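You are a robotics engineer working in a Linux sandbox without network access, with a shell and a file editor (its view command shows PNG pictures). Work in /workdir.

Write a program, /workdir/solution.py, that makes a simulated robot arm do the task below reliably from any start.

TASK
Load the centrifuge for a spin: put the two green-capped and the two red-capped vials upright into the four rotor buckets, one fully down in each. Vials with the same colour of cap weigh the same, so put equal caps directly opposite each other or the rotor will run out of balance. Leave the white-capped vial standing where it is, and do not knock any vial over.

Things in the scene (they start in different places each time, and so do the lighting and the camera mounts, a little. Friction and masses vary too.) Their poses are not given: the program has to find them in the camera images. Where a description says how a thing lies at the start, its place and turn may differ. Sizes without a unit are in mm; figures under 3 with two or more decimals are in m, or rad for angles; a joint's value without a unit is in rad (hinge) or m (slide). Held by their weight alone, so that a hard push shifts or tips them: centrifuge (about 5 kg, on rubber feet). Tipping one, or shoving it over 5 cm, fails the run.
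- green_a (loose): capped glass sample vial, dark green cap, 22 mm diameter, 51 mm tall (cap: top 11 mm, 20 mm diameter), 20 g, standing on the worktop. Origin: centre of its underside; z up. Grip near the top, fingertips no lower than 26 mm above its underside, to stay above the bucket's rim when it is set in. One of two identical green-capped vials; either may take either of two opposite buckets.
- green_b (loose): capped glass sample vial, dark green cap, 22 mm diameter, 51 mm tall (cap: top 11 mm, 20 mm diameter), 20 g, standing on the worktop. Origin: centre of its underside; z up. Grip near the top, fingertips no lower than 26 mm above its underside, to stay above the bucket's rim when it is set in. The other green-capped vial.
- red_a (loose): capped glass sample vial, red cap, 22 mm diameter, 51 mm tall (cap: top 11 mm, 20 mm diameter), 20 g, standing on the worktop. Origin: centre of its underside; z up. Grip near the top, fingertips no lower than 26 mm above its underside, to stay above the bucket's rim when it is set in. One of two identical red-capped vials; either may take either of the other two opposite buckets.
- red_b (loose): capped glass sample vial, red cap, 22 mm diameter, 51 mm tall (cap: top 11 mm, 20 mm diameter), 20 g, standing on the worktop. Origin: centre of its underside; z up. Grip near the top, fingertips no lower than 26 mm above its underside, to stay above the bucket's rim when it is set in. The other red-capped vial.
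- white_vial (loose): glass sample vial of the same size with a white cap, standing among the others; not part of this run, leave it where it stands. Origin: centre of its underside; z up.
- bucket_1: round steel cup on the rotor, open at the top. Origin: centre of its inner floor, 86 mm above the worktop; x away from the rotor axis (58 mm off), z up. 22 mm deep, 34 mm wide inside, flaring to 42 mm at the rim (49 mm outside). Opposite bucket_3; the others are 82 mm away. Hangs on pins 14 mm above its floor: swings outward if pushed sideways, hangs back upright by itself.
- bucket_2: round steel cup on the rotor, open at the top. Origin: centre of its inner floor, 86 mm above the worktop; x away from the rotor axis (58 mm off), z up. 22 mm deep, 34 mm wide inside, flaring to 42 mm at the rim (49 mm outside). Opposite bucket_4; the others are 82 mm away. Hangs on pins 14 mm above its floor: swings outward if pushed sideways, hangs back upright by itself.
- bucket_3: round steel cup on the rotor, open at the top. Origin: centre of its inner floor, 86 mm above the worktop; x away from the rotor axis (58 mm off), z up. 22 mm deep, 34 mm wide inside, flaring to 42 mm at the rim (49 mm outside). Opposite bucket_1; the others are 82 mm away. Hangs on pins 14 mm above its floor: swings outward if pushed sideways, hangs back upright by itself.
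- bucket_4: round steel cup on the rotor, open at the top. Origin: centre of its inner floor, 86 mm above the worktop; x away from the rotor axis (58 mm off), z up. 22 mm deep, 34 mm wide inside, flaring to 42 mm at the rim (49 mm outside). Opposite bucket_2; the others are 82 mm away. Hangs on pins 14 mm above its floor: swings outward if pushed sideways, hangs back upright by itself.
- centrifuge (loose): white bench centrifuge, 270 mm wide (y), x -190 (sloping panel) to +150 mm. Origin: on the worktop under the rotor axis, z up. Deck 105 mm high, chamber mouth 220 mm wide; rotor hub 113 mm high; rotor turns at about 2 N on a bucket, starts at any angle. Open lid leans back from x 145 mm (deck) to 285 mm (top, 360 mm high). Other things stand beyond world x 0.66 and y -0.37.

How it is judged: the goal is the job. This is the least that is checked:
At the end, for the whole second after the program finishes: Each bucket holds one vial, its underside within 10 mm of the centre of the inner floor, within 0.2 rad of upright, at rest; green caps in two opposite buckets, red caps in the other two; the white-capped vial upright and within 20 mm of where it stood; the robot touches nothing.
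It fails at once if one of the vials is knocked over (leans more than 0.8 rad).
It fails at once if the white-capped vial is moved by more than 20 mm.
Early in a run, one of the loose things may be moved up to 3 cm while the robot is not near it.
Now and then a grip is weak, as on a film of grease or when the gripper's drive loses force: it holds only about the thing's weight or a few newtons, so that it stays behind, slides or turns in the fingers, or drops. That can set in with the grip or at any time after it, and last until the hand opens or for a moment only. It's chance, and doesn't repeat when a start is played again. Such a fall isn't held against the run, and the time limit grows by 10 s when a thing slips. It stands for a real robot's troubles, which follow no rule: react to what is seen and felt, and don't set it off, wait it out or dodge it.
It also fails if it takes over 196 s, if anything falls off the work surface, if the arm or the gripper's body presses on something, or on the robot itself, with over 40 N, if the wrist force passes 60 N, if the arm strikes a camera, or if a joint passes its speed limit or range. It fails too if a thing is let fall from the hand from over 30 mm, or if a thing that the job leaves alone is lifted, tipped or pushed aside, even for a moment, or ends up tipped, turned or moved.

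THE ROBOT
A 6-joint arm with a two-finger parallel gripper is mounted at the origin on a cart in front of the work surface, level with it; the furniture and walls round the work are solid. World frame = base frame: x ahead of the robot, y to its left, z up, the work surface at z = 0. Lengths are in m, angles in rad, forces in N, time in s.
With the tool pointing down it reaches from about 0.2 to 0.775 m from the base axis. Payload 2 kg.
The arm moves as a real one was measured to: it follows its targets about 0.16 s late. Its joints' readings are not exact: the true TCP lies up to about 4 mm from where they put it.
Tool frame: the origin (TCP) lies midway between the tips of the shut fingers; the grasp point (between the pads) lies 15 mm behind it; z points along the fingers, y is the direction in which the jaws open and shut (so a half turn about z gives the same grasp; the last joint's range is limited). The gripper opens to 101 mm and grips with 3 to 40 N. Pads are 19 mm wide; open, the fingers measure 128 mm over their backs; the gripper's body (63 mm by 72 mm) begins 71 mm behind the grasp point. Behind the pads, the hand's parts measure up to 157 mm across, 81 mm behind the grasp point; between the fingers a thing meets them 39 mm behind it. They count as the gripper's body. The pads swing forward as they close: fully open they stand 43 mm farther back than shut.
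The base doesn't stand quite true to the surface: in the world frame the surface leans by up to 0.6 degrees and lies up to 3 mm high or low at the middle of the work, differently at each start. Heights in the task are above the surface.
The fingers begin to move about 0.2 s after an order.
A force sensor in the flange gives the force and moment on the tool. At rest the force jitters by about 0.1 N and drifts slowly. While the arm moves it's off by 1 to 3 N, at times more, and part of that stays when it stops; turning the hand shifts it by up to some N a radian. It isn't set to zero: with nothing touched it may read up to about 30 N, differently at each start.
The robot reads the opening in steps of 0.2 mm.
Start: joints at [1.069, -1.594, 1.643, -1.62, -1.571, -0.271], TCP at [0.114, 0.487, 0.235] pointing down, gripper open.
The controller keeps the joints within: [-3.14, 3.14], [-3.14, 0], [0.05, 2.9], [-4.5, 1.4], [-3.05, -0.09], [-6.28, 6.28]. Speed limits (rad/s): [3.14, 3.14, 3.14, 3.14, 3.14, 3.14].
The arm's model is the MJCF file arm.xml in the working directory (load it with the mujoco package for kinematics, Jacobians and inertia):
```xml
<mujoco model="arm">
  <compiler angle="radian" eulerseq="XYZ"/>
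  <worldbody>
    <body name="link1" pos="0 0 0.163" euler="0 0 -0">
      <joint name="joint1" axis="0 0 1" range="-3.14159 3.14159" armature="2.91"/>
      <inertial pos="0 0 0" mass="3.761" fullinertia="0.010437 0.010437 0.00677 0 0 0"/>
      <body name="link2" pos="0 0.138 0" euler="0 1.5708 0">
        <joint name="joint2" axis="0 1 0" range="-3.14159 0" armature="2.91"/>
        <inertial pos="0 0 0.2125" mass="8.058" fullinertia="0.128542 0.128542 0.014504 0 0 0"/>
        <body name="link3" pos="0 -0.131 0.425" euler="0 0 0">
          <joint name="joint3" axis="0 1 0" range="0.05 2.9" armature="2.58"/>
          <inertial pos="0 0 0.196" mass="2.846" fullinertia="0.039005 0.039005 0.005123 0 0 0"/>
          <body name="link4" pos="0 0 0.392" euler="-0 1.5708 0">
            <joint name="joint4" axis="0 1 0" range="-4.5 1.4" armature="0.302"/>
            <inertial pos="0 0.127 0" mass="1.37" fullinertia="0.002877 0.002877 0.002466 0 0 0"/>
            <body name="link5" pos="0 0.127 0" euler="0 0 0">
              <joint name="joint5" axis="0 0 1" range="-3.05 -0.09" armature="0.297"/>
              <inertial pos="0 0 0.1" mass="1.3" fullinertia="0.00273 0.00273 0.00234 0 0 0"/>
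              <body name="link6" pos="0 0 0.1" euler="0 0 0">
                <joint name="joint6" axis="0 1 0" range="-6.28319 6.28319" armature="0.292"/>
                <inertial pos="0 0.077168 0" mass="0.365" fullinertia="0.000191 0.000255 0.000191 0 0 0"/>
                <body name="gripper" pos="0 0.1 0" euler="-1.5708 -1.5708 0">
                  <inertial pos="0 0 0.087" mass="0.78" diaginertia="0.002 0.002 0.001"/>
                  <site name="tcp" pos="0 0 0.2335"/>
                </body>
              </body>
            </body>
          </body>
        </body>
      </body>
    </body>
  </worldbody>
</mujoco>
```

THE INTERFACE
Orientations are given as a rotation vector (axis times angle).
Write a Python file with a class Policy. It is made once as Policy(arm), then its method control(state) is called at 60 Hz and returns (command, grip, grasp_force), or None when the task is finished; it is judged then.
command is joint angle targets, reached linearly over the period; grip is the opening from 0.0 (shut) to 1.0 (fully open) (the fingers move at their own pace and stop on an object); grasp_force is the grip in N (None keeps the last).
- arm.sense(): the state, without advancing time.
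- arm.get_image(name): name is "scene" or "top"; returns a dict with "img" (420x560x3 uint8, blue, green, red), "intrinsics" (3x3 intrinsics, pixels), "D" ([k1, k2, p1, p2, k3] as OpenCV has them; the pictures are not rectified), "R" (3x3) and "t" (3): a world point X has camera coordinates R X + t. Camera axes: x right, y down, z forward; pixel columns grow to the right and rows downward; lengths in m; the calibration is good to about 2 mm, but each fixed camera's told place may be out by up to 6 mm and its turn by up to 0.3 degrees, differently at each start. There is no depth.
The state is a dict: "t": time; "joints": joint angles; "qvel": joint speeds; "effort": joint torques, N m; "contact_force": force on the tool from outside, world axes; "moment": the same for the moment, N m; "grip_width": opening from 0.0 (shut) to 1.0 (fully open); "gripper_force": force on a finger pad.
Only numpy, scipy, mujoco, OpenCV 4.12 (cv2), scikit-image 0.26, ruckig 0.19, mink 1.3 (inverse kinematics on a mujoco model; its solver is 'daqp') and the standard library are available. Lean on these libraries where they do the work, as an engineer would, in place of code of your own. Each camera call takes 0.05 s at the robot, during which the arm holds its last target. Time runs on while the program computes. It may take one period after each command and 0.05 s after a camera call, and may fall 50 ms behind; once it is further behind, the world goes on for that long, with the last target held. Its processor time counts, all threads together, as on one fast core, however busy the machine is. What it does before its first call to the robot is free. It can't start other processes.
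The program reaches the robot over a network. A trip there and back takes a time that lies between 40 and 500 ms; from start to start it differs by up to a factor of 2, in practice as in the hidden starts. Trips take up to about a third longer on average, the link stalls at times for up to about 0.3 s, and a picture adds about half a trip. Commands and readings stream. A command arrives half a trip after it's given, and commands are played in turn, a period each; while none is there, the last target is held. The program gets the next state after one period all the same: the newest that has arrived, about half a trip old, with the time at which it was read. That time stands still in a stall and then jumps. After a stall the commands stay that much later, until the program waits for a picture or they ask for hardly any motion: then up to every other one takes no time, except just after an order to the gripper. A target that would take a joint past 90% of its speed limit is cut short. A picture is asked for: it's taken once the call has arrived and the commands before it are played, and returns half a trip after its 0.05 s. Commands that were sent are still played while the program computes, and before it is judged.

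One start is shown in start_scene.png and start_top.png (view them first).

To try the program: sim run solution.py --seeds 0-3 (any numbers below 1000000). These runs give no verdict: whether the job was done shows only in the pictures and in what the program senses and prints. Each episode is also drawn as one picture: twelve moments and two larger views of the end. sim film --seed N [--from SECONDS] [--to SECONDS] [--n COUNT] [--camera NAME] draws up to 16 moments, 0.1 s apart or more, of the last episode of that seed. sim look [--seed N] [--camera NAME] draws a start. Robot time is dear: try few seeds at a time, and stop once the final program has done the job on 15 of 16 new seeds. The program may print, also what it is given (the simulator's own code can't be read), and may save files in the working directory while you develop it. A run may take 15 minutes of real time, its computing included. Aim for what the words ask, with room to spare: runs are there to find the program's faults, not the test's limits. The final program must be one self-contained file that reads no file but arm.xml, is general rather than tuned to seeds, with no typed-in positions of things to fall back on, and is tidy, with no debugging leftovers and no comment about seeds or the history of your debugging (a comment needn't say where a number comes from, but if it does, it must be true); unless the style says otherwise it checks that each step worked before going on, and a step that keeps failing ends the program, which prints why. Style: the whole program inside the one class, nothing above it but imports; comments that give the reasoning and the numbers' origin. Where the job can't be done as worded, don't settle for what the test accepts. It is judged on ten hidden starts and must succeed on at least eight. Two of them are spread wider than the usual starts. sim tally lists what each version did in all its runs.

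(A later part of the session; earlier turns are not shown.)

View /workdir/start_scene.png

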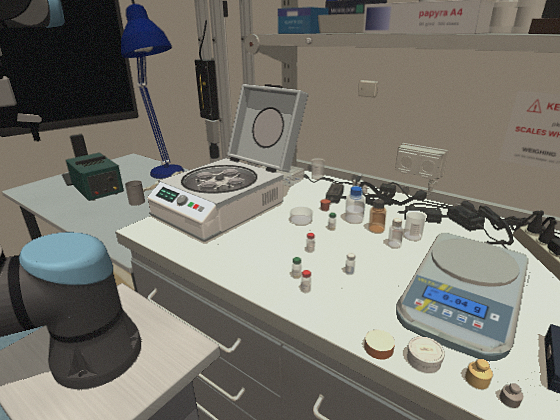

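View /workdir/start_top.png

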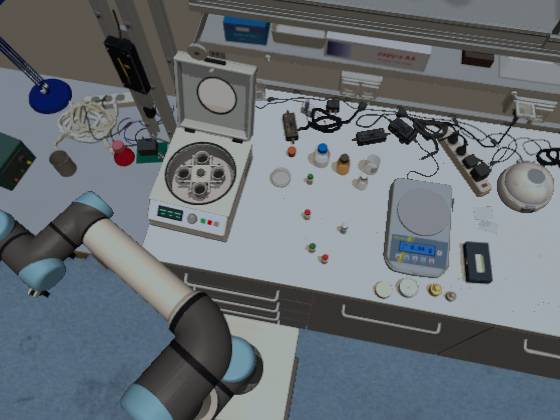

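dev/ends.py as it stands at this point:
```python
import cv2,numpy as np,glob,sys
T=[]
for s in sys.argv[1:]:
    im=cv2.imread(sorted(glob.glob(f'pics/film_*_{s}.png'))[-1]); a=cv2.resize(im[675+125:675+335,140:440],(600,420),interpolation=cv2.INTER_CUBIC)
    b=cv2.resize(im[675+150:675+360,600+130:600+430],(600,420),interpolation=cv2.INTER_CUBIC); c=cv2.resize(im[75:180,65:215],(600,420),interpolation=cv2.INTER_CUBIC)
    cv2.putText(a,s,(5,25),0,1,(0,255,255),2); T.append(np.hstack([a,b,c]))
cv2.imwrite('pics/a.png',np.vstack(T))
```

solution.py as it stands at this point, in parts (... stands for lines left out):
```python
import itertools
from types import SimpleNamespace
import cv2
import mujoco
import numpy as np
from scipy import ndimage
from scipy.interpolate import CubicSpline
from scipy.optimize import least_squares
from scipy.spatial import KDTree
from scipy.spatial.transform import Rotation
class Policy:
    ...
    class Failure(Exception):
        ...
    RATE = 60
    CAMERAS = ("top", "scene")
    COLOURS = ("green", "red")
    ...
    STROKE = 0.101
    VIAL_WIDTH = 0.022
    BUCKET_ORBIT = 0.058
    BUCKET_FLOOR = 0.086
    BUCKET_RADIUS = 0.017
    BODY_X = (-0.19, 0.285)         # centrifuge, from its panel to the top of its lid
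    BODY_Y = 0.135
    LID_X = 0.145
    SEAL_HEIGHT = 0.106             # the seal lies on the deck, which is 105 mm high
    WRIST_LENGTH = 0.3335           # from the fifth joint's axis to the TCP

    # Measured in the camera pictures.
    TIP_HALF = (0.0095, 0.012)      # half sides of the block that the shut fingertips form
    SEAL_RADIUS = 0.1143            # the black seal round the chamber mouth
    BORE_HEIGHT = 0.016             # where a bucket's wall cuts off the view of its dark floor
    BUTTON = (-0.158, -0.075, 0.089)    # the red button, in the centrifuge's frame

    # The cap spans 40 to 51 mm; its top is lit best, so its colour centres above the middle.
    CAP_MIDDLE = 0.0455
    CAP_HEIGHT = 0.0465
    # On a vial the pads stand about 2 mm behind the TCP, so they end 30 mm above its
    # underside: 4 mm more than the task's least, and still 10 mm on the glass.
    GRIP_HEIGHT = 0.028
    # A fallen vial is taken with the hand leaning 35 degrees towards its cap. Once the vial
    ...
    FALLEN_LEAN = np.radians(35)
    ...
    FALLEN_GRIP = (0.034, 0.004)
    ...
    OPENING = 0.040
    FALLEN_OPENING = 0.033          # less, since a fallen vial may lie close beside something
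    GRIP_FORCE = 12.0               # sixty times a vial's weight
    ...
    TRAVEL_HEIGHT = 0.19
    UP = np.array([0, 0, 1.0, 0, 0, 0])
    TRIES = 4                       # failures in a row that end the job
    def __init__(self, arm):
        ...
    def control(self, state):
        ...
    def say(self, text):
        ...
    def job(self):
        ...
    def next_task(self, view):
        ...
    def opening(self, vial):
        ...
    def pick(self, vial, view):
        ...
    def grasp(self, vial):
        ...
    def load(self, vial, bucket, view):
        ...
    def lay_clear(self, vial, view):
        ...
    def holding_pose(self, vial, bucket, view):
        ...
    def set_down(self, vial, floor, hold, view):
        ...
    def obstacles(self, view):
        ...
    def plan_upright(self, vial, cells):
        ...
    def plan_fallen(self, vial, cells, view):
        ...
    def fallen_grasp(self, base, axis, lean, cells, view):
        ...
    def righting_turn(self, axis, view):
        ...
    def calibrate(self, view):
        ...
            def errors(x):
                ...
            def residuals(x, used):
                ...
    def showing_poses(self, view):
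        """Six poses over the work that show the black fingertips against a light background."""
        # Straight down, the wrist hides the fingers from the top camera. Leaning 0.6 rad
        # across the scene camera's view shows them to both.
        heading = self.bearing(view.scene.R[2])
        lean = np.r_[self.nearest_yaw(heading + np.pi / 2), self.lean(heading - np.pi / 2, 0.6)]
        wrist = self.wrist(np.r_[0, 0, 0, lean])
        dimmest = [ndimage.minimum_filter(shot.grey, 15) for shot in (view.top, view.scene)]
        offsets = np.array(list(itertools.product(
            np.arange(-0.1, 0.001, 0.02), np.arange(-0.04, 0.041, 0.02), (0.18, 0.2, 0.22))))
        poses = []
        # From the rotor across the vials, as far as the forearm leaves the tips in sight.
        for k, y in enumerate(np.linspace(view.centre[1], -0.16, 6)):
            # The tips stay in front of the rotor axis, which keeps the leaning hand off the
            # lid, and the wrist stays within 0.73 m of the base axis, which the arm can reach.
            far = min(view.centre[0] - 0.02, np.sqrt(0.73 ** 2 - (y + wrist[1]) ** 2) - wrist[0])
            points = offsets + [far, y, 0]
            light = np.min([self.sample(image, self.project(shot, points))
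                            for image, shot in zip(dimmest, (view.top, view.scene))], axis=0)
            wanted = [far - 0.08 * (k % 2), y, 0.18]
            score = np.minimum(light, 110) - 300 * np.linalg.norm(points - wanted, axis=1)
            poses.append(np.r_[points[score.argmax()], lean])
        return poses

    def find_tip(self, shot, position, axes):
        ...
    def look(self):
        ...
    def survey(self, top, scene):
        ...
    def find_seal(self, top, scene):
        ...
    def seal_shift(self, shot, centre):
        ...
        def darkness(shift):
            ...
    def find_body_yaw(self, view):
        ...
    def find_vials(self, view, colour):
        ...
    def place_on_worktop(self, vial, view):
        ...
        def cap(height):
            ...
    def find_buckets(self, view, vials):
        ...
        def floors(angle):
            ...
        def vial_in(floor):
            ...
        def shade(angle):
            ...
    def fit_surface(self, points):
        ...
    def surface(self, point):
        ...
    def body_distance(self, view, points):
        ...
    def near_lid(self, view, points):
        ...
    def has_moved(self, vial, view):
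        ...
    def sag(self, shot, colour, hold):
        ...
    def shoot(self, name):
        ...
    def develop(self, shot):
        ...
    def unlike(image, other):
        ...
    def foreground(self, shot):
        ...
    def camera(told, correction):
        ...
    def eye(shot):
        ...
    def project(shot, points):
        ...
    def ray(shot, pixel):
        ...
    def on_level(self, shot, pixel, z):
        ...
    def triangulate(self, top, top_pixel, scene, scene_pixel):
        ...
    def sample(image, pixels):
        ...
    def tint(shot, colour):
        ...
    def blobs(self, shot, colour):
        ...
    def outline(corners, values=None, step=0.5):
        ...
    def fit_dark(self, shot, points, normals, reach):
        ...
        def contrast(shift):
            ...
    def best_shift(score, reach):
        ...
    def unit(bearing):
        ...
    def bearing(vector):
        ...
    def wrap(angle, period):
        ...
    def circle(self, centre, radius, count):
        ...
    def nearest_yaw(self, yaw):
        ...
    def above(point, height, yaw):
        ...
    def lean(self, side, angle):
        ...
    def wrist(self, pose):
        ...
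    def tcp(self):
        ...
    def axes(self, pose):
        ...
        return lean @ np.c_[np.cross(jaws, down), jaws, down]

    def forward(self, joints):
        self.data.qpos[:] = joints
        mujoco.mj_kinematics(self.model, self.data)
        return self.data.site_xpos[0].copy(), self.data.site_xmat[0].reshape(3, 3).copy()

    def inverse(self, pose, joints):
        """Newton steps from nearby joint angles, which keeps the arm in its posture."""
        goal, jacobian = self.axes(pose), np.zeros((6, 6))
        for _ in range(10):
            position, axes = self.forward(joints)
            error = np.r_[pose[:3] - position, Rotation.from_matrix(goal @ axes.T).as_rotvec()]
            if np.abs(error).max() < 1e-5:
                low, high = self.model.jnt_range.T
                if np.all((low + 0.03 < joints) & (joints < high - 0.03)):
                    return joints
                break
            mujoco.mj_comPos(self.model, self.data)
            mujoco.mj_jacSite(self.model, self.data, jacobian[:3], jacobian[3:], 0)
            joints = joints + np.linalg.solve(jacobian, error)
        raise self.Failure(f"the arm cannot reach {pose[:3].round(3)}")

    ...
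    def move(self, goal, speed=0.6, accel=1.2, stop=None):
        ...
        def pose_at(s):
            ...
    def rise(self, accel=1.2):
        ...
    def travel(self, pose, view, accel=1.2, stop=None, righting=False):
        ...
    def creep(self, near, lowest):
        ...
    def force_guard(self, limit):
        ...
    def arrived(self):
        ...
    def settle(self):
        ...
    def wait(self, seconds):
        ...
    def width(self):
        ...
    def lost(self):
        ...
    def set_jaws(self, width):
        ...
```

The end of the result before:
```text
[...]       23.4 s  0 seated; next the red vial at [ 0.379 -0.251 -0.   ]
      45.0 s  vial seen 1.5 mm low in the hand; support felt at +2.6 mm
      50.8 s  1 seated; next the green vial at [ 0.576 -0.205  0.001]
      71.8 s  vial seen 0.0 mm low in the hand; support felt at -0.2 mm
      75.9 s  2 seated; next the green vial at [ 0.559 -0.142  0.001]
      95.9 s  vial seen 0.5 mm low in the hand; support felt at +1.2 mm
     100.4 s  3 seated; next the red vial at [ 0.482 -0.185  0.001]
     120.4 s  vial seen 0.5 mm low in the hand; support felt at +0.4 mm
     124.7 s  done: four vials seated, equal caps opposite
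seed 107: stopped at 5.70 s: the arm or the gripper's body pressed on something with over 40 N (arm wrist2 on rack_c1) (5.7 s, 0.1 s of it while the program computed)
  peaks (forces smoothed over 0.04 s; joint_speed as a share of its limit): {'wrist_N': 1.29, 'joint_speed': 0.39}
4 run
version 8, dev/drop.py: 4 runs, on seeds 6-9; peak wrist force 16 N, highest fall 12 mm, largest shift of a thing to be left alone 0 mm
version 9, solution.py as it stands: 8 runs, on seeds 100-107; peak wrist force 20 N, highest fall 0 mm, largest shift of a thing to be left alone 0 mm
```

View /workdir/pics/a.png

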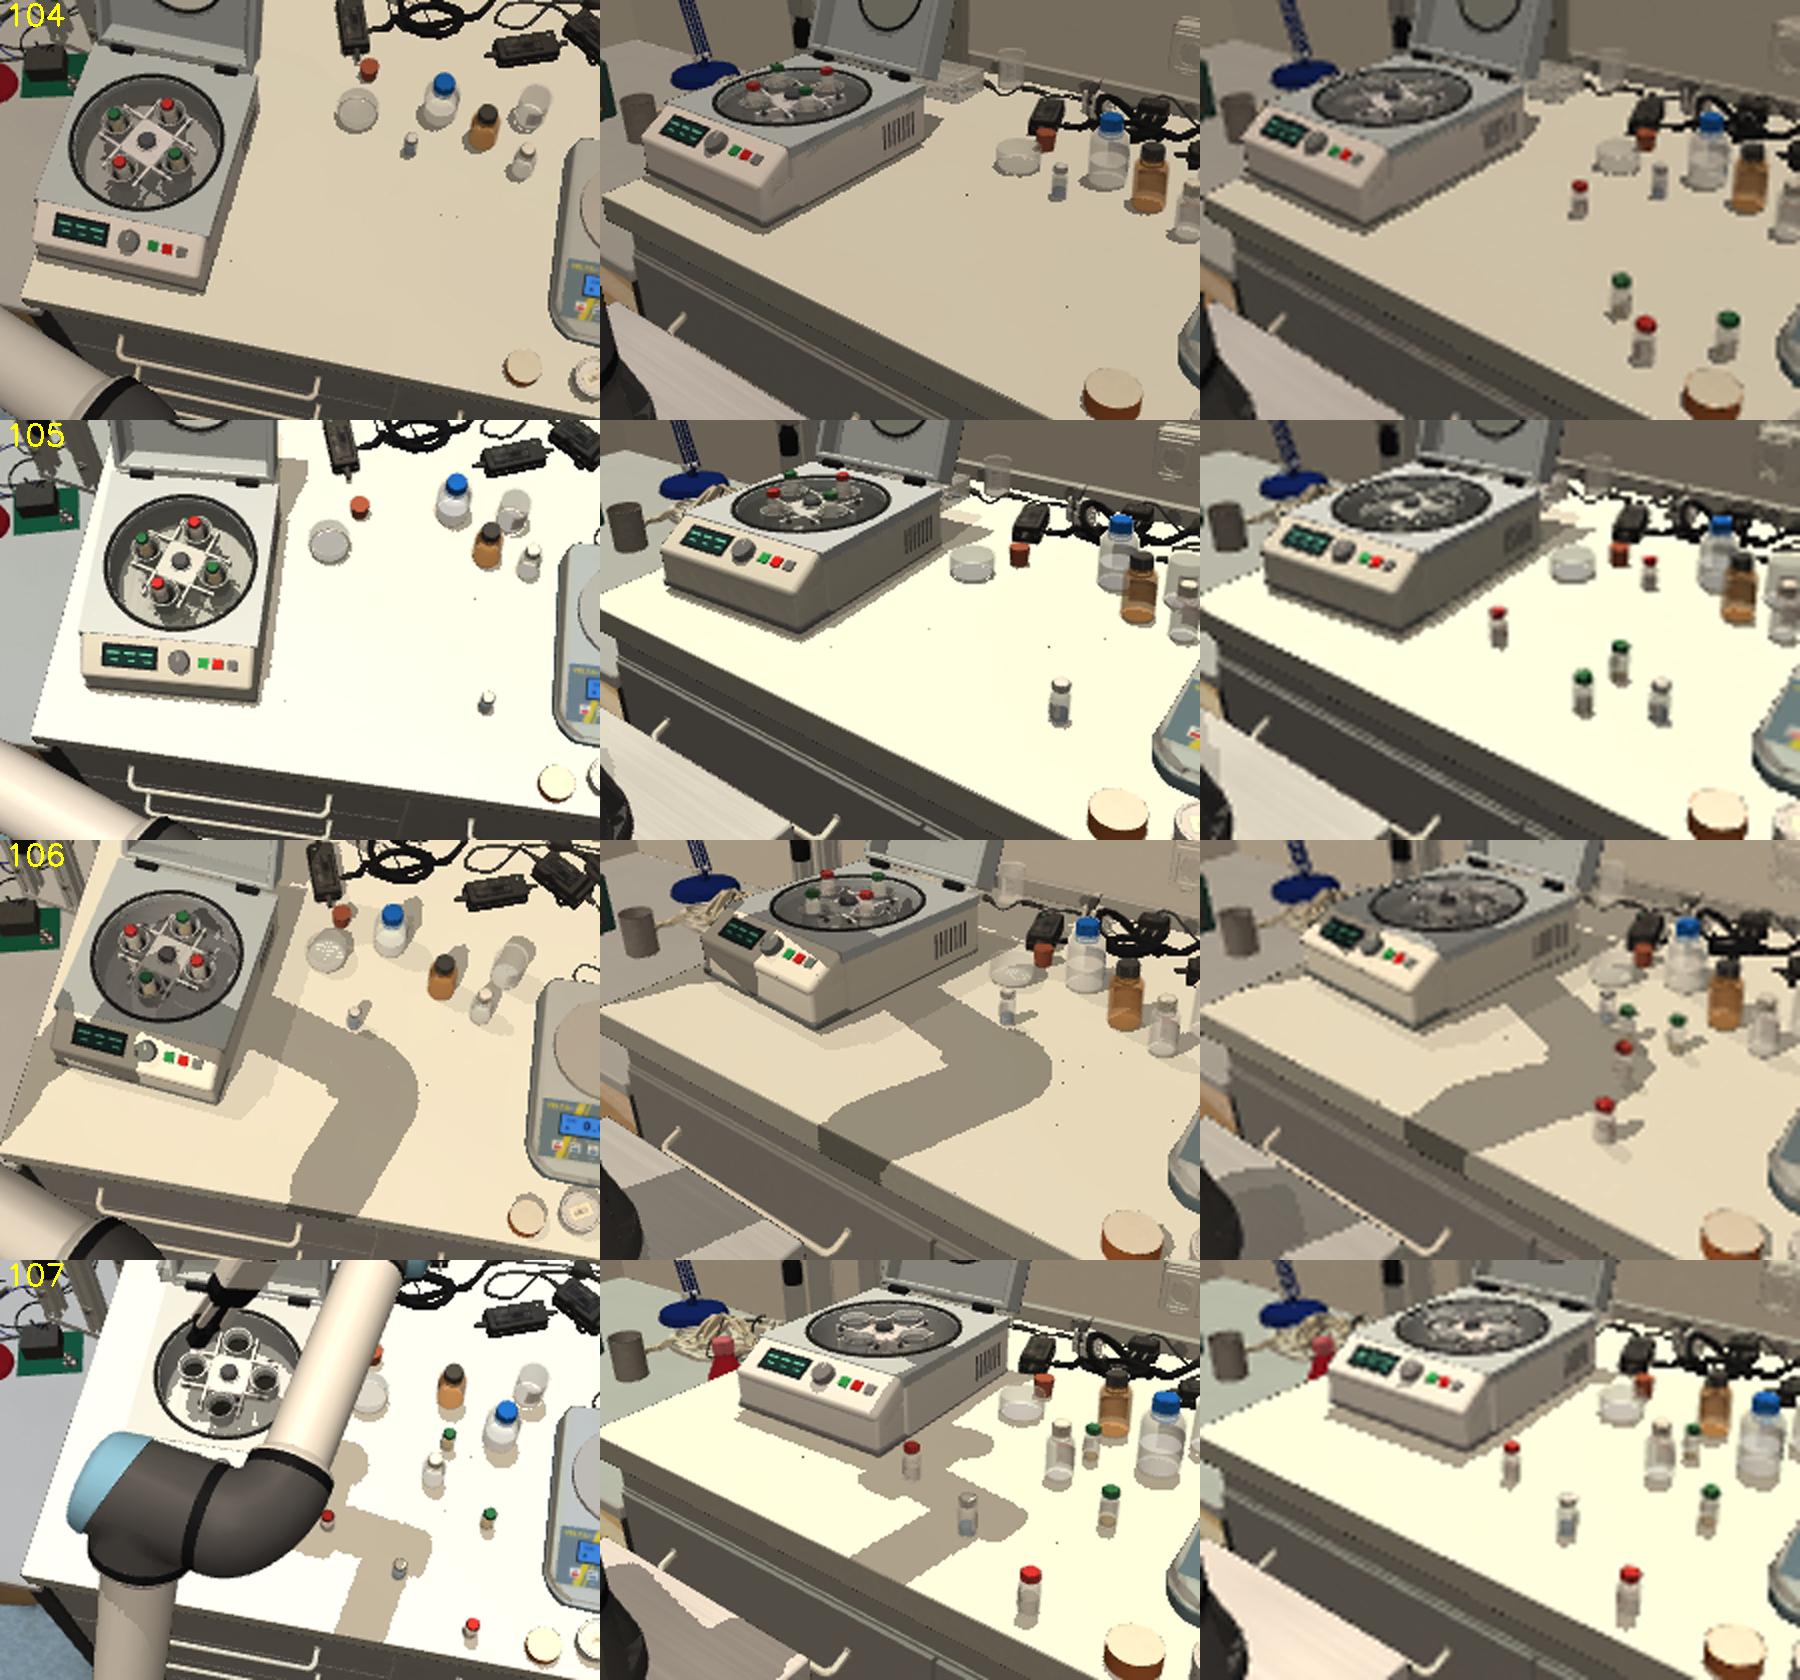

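```bash
cd /workdir; python - <<'E'
import sys,pickle,cv2,numpy as np
sys.path.insert(0,'.')
from solution import Policy
S,L,said=pickle.load(open('data/r47370_8267.pkl','rb'))
cv2.imwrite('pics/a.png',np.vstack([cv2.resize(S[0][1]['img'][0:130,160:520],None,fx=5,fy=5,interpolation=cv2.INTER_CUBIC),cv2.resize(S[1][1]['img'][0:130,200:560],None,fx=5,fy=5,interpolation=cv2.INTER_CUBIC)]))
E
```

View /workdir/pics/a.png

View /workdir/pics/film_21_107.png

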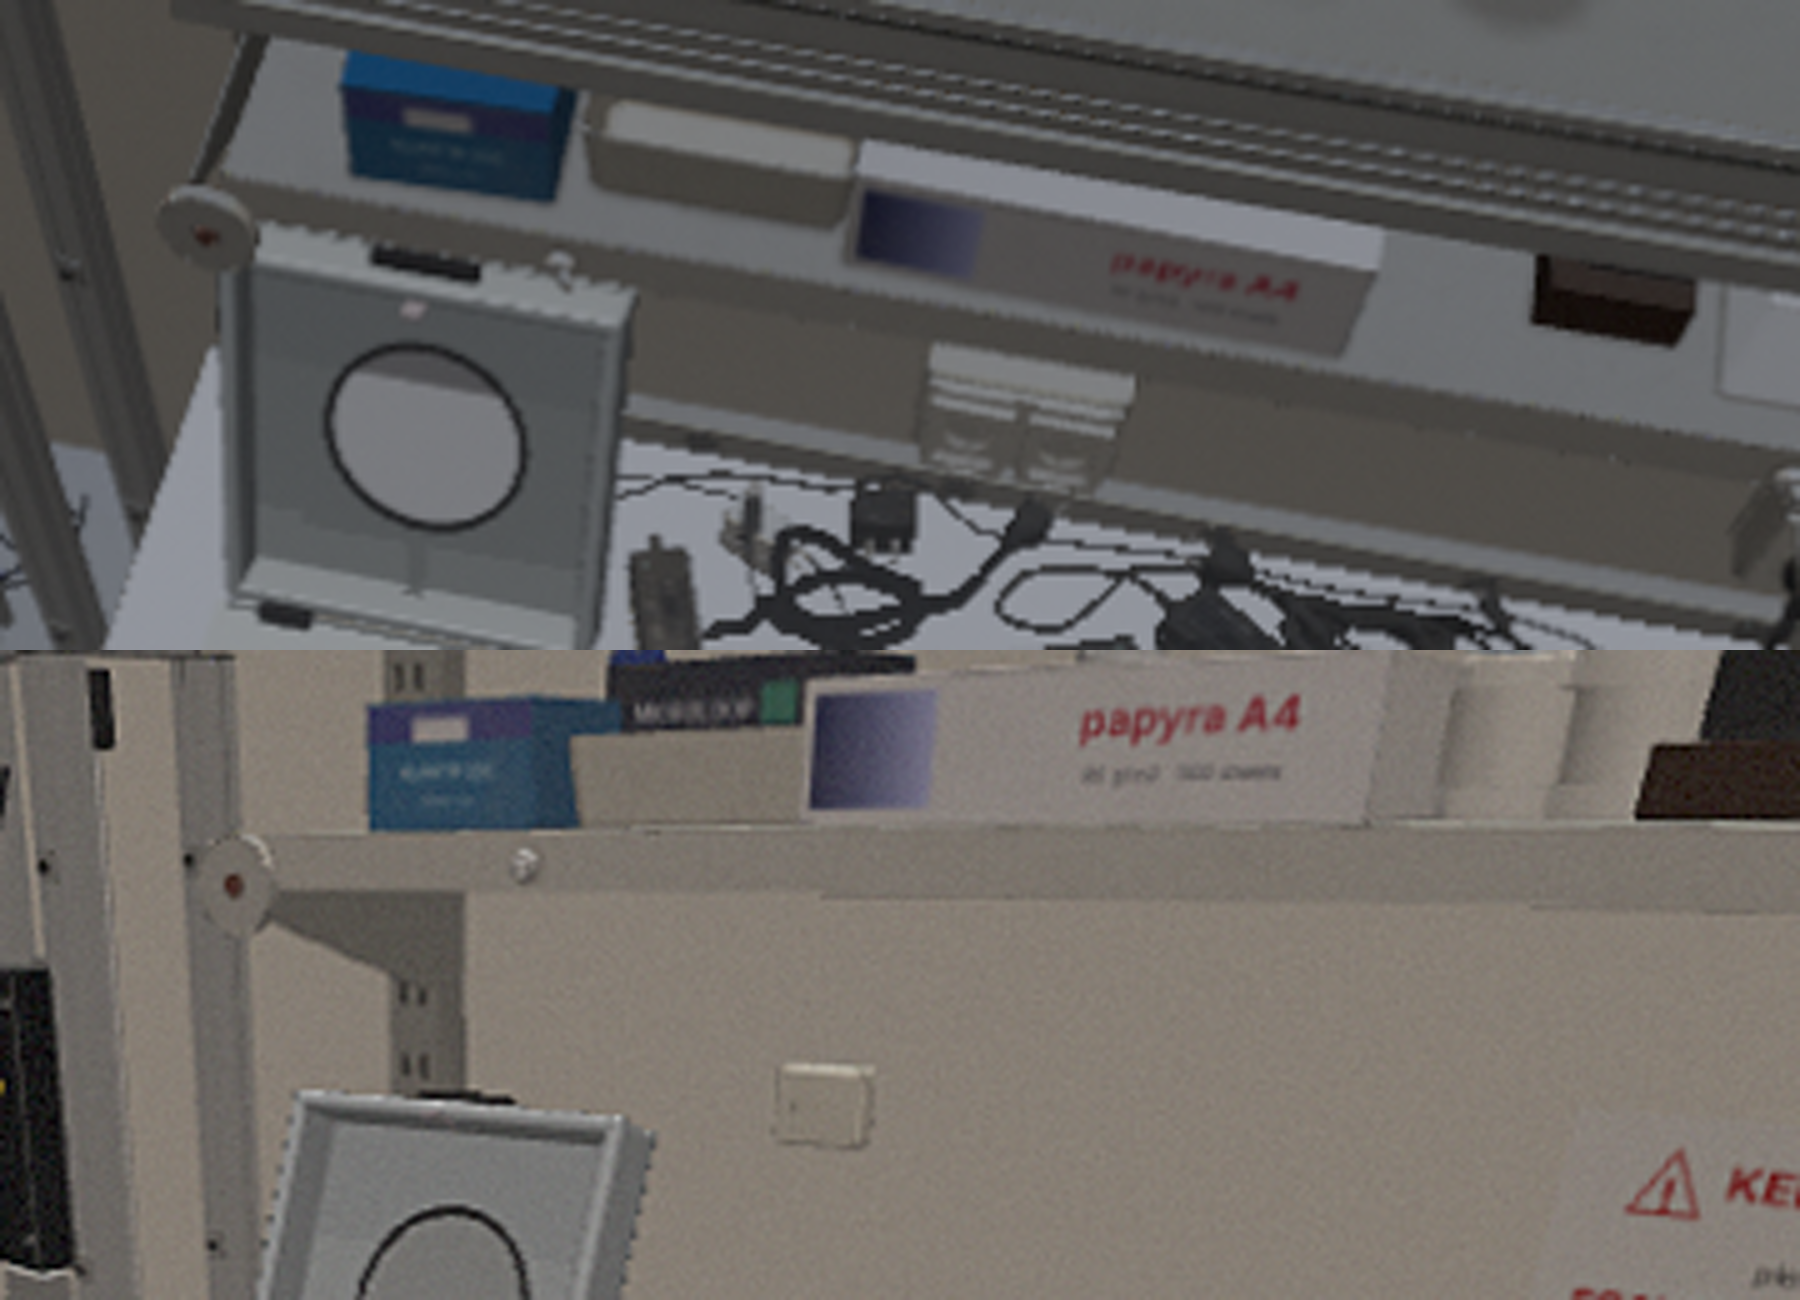

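```text
The path /workdir/pics/film_21_107.png does not exist. Please provide a valid path.
```

```bash
cd /workdir; ls pics/*107*; python - <<'E'
import sys,pickle,cv2,numpy as np,glob
sys.path.insert(0,'.')
from solution import Policy
np.set_printoptions(precision=3,suppress=True)
S,L,said=pickle.load(open('data/r47370_8267.pkl','rb')); p=Policy(None)
t,s=[p.camera(x[1],[y for y in S if y[0]==x[0]][-1][2]) for x in S[:2]]
T=lambda x,y:np.array([160+x/5-.4,y/5-.4]); C=lambda x,y:np.array([200+x/5-.4,(y-650)/5-.4])
for n,a,b in(('reel',(205,235),(233,885)),('knob',(558,268),(523,864)),('paper',(842,262),(805,820)),('paper r',(1345,355),(1365,822))): print(n,p.triangulate(t,T(*a),s,C(*b)))
for z in(.47,.48): print([p.on_level(t,T(*a),z) for a in((225,175),(840,280),(1790,450))])
def atx(c,u,x): e,r=p.eye(c),p.ray(c,u); return e+r*(x-e[0])/r[0]
for x in(.77,.78): print([atx(s,C(*a),x) for a in((300,835),(300,890),(1700,828),(1700,910))])
for f in glob.glob('data/r*pkl'):
    S,L,said=pickle.load(open(f,'rb')); W=np.array([p.wrist(l[1]) for l in L]); k=np.where(W[:,2]>.42,W[:,0],0).argmax(); print(f,W[k],L[k][1])
E
```

```text
pics/film_25_107.png
reel (array([0.742, 0.247, 0.483]), np.float64(0.00022076132562903316))
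knob (array([0.755, 0.052, 0.493]), np.float64(0.0012918587224773665))
paper (array([ 0.777, -0.099,  0.512]), np.float64(0.004185167077024437))
paper r (array([ 0.773, -0.363,  0.511]), np.float64(0.002851506448751861))
[array([0.796, 0.253, 0.47 ]), array([ 0.8  , -0.096,  0.47 ]), array([ 0.797, -0.608,  0.47 ])]
[array([0.787, 0.249, 0.48 ]), array([ 0.791, -0.097,  0.48 ]), array([ 0.789, -0.603,  0.48 ])]
[array([0.77 , 0.217, 0.509]), array([0.77 , 0.219, 0.479]), array([ 0.77 , -0.484,  0.508]), array([ 0.77 , -0.491,  0.479])]
[array([0.78 , 0.226, 0.509]), array([0.78 , 0.227, 0.479]), array([ 0.78 , -0.483,  0.508]), array([ 0.78 , -0.49 ,  0.479])]
data/r47370_5054.pkl [0.688 0.009 0.455] [ 0.574  0.159  0.18  -0.919  0.477  0.364]
data/r7517_5237.pkl [ 0.623 -0.063  0.524] [ 0.623 -0.063  0.19   0.524  0.     0.   ]
data/r47370_8267.pkl [0.688 0.009 0.455] [ 0.574  0.159  0.18  -0.919  0.477  0.364]
data/r22901_5502.pkl [ 0.66  -0.141  0.495] [ 0.543  0.007  0.22  -0.901  0.47   0.372]
data/r1544_7544.pkl [ 0.611 -0.133  0.495] [ 0.502  0.02   0.22  -0.952  0.489  0.348]
data/r6435_486.pkl [ 0.707 -0.329  0.495] [ 0.593 -0.18   0.22  -0.917  0.476  0.365]
data/r6435_5211.pkl [0.687 0.036 0.495] [ 0.573  0.185  0.22  -0.917  0.476  0.365]
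data/r12238_5864.pkl [ 0.668 -0.201  0.524] [ 0.668 -0.201  0.19  -0.436  0.     0.   ]
data/r24234_7095.pkl [ 0.668 -0.108  0.455] [ 0.558  0.045  0.18  -0.946  0.487  0.351]
data/r10583_3489.pkl [ 0.569 -0.229  0.524] [ 0.569 -0.229  0.19  -1.571  0.     0.   ]
data/r9735_5071.pkl [ 0.619 -0.078  0.455] [ 0.506  0.073  0.18  -0.928  0.48   0.36 ]
data/r10583_7376.pkl [ 0.667 -0.281  0.463] [ 0.476 -0.281  0.19  -1.571  0.     0.611]
data/r7855_7162.pkl [ 0.646 -0.249  0.524] [ 0.646 -0.249  0.19   0.     0.     0.   ]
```

```bash
cd /workdir; python - <<'E'
s=open('/workdir/solution.py').read()
def rep(a,b):
    global s
    assert s.count(a)==1,a
    s=s.replace(a,b)
rep('''in the centrifuge's frame
''','''in the centrifuge's frame
    SHELF_X, SHELF_Z = 0.74, 0.47   # the wall shelf's foremost fitting, and its underside
''')
rep('''            # The tips stay in front of the rotor axis, which keeps the leaning hand off the
            # lid, and the wrist stays within 0.73 m of the base axis, which the arm can reach.
            far = min(view.centre[0] - 0.02, np.sqrt(0.73 ** 2 - (y + wrist[1]) ** 2) - wrist[0])
''','')
rep('''        wrist = self.wrist(np.r_[0, 0, 0, lean])
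''','''        # The tips stay in front of the rotor axis, which keeps the leaning hand off the lid,
        # and the wrist stays 100 mm short of the shelf.
        far = min(view.centre[0] - 0.02, self.SHELF_X - 0.1 - self.wrist(np.r_[0, 0, 0, lean])[0])
''')
rep('''    def inverse(self, pose, joints):''','''    def clear_of_shelf(self, pose):
        """The pose, leant back about the TCP as far as it takes to keep the wrist off the shelf."""
        # The wrist's housing reaches up to 60 mm from its centre. The lean sets in over the
        # 40 mm below the shelf, so a vial on the worktop is still grasped straight.
        x, _, z = self.wrist(pose) + 0.06
        share = np.clip(1 + (z - self.SHELF_Z) / 0.04, 0, 1)
        return pose - np.r_[0, 0, 0, 0, 0, share * max(x - self.SHELF_X, 0) / self.WRIST_LENGTH]

    def inverse(self, pose, joints):''')
rep("goal, jacobian = self.axes(pose),","goal, jacobian = self.axes(self.clear_of_shelf(pose)),")
open('/workdir/solution.py','w').write(s)
E
awk 'length>100{print FNR": "$0}' solution.py
python - <<'E'
import sys,pickle,cv2,numpy as np,glob,itertools
from types import SimpleNamespace as NS
sys.path.insert(0,'.')
from solution import Policy
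np.set_printoptions(precision=3,suppress=True)
S,L,said=pickle.load(open('data/r47370_8267.pkl','rb')); p=Policy(None)
t,s=[p.develop(p.camera(x[1],[y for y in S if y[0]==x[0]][-1][2])) for x in S[:2]]
def atx(c,u,x): e,r=p.eye(c),p.ray(c,u); return e+r*(x-e[0])/r[0]
for c,n in((t,'t'),(s,'s')):
    im=cv2.resize(c.told['img'][0:200,60:300],None,fx=4,fy=4,interpolation=2)
    for x,y,col in((.75,.45,(0,0,255)),(.85,.55,(0,255,0)),(.95,.65,(255,0,0))):
        U=(p.project(c,np.array([[x,y,0],[x,y,.6]]))-[60,0])*4; cv2.line(im,tuple(U[0].astype(int).tolist()),tuple(U[1].astype(int).tolist()),col)
    cv2.imwrite(f'pics/{n}.png',im)
cv2.imwrite('pics/a.png',np.hstack([cv2.imread('pics/t.png'),cv2.imread('pics/s.png')]))
# kinematic sweep over wide layouts: reach, joint speed, wrist against the shelf, TCP straightness
q0=L[0][0]['joints']; worst=dict(v=0,wx=0,dev=0); fails=0; rng=np.random.default_rng(0)
for trial in range(60):
    p.joints=q0.copy(); pos,ax=p.forward(q0); p.pose=np.r_[pos,p.bearing(ax[:,1]),0,0]; c,sn=np.cos(.15),np.sin(.15); home=np.r_[c*pos[0]-sn*pos[1],sn*pos[0]+c*pos[1],pos[2],p.pose[3]+.15,0,0]
    v=NS(top=t,scene=s,centre=np.array([rng.uniform(.4,.66),rng.uniform(.12,.33),0]),yaw=rng.uniform(-.5,.5))
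    while True:
        b=np.array([rng.uniform(.27,.74),rng.uniform(-.42,.03),0])
        if np.hypot(*b[:2])<.775 and p.body_distance(v,b)>.05: break
    def seq():
        yield from p.move(home)
        for x in p.showing_poses(v): yield from p.move(x)
        yield from p.move(home); g=p.above(b,.028,p.nearest_yaw(rng.uniform(0,3.14)))
        yield from p.travel(g,v); yield from p.move(g+.035*p.UP); yield from p.move(g,speed=.05); yield from p.rise(.6)
        k=p.above(v.centre+.058*p.unit(rng.uniform(0,6.3)),.114,p.nearest_yaw(2.4)); yield from p.travel(k,v,.7); yield from p.move(k); yield from p.rise(); yield from p.move(home)
    last=p.joints
    try:
        for _ in seq():
            X,R=p.forward(p.joints); W=X-.3335*R[:,2]; worst['v']=max(worst['v'],abs(p.joints-last).max()*60); last=p.joints
            if W[2]>.41: worst['wx']=max(worst['wx'],W[0])
            worst['dev']=max(worst['dev'],np.linalg.norm(X-p.pose[:3]))
    except p.Failure as e: fails+=1; print(e,v.centre,b)
print(worst,fails)
E
```

View /workdir/pics/a.png

```text
{'v': np.float64(2.0157573655987635), 'wx': np.float64(0.6839046338569256), 'dev': np.float64(0.0006488098109469715)} 0
```

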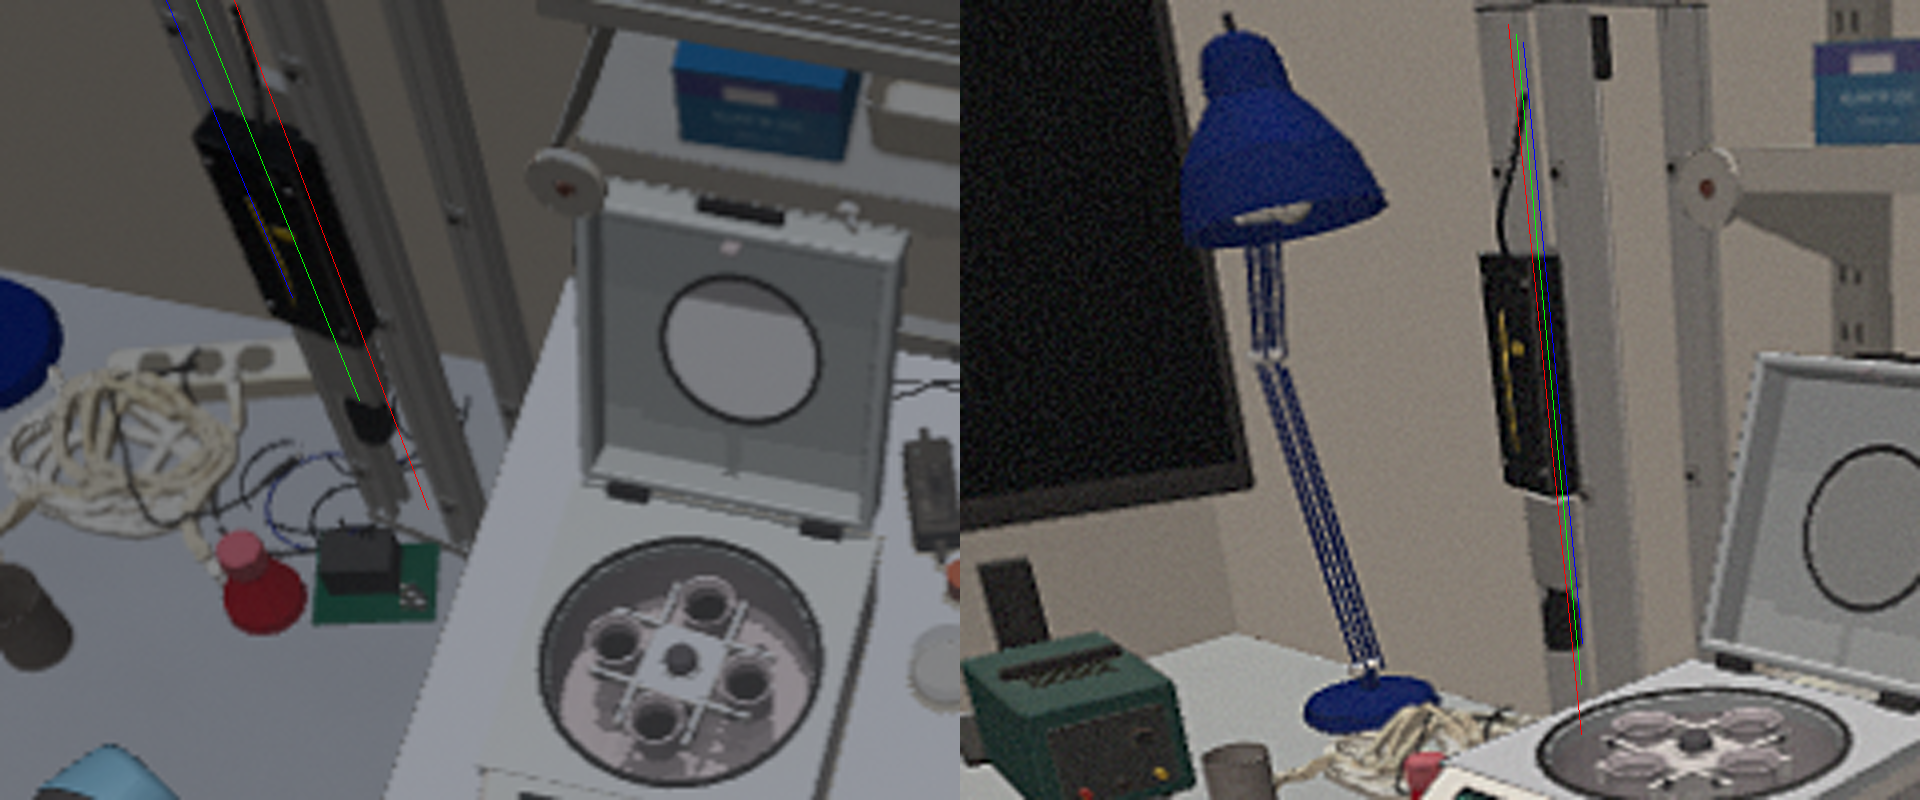

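```bash
cd /workdir; sed -i "s/The wrist's housing reaches up to 60 mm from its centre. The lean sets in over the/The wrist's housing is allowed 60 mm round its centre. The lean sets in over the/" solution.py; sim run solution.py --seeds 107-110 | grep -v -e 'camera: 6' -e drawn; python dev/ends.py 107 108 109 110; sim tally | tail -1
```

View /workdir/pics/a.png

```text
seed 107: ran (132.58 s, 0.75 s of it while the program computed)
  peaks (forces smoothed over 0.04 s; joint_speed as a share of its limit): {'wrist_N': 12.82, 'joint_speed': 0.63}
  printed:
      23.4 s  0 seated; next the green vial at [ 0.493 -0.292  0.003]
      44.3 s  vial seen 1.5 mm low in the hand; support felt at +1.9 mm
      48.7 s  1 seated; next the red vial at [ 0.443 -0.049  0.002]
      58.1 s  poor grip: 22.1 mm, 0.7 N
      70.8 s  vial seen 2.0 mm low in the hand; support felt at +2.3 mm
      75.4 s  2 seated; next the red vial at [ 0.316 -0.29   0.003]
      96.0 s  vial seen 1.5 mm low in the hand; support felt at +2.0 mm
     100.3 s  3 seated; next the green vial at [ 0.617 -0.212  0.003]
     111.3 s  poor grip: 21.9 mm, 2.4 N
     123.7 s  vial seen 2.0 mm low in the hand; support felt at +3.1 mm
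     129.8 s  done: four vials seated, equal caps opposite
seed 108: ran (125.87 s, 0.77 s of it while the program computed)
  peaks (forces smoothed over 0.04 s; joint_speed as a share of its limit): {'wrist_N': 14.53, 'joint_speed': 0.62}
  printed:
      23.4 s  0 seated; next the red vial at [ 0.389 -0.236  0.002]
      44.3 s  vial seen 3.0 mm low in the hand; support felt at +2.6 mm
      48.5 s  1 seated; next the green vial at [ 0.414 -0.308  0.002]
      69.5 s  vial seen 0.0 mm low in the hand; support felt at +0.9 mm
      73.6 s  2 seated; next the green vial at [ 0.486 -0.182  0.003]
      93.9 s  vial seen 0.0 mm low in the hand; support felt at +1.0 mm
      98.3 s  3 seated; next the red vial at [ 0.396 -0.181  0.002]
     118.9 s  vial seen 1.5 mm low in the hand; support felt at +0.8 mm
     123.1 s  done: four vials seated, equal caps opposite
seed 109: ran (120.22 s, 0.89 s of it while the program computed)
  peaks (forces smoothed over 0.04 s; joint_speed as a share of its limit): {'wrist_N': 11.98, 'joint_speed': 0.62}
  printed:
      20.0 s  0 seated; next the green vial at [ 0.422 -0.129  0.007]
      29.0 s  poor grip: 21.9 mm, 1.4 N
      41.1 s  vial seen 3.0 mm low in the hand; support felt at +3.1 mm
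      44.9 s  1 seated; next the red vial at [ 0.309 -0.355  0.01 ]
      64.6 s  vial seen 4.5 mm low in the hand; support felt at +5.1 mm
      68.8 s  2 seated; next the green vial at [ 0.576 -0.256  0.011]
      89.1 s  vial seen 4.5 mm low in the hand; support felt at +3.1 mm
      93.2 s  3 seated; next the red vial at [ 0.705 -0.187  0.01 ]
     114.0 s  vial seen 3.0 mm low in the hand; support felt at +2.0 mm
     117.8 s  done: four vials seated, equal caps opposite
seed 110: ran (123.94 s, 0.82 s of it while the program computed)
  peaks (forces smoothed over 0.04 s; joint_speed as a share of its limit): {'wrist_N': 13.75, 'joint_speed': 0.62}
  printed:
      21.8 s  0 seated; next the green vial at [ 0.451 -0.095  0.001]
      40.9 s  vial seen 0.5 mm low in the hand; support felt at +1.7 mm
      45.1 s  1 seated; next the red vial at [ 0.389 -0.162  0.   ]
      65.0 s  vial seen 1.0 mm low in the hand; support felt at +0.8 mm
      68.8 s  2 seated; next the green vial at [ 0.475 -0.179  0.001]
      89.0 s  vial seen 0.0 mm low in the hand; support felt at -0.4 mm
      93.2 s  3 seated; next the red vial at [ 0.696 -0.116  0.003]
     117.1 s  vial seen 0.0 mm low in the hand; support not felt at -2.0 mm
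     121.3 s  done: four vials seated, equal caps opposite
4 run
version 10, solution.py as it stands: 4 runs, on seeds 107-110; peak wrist force 14 N, highest fall 0 mm, largest shift of a thing to be left alone 0 mm
```

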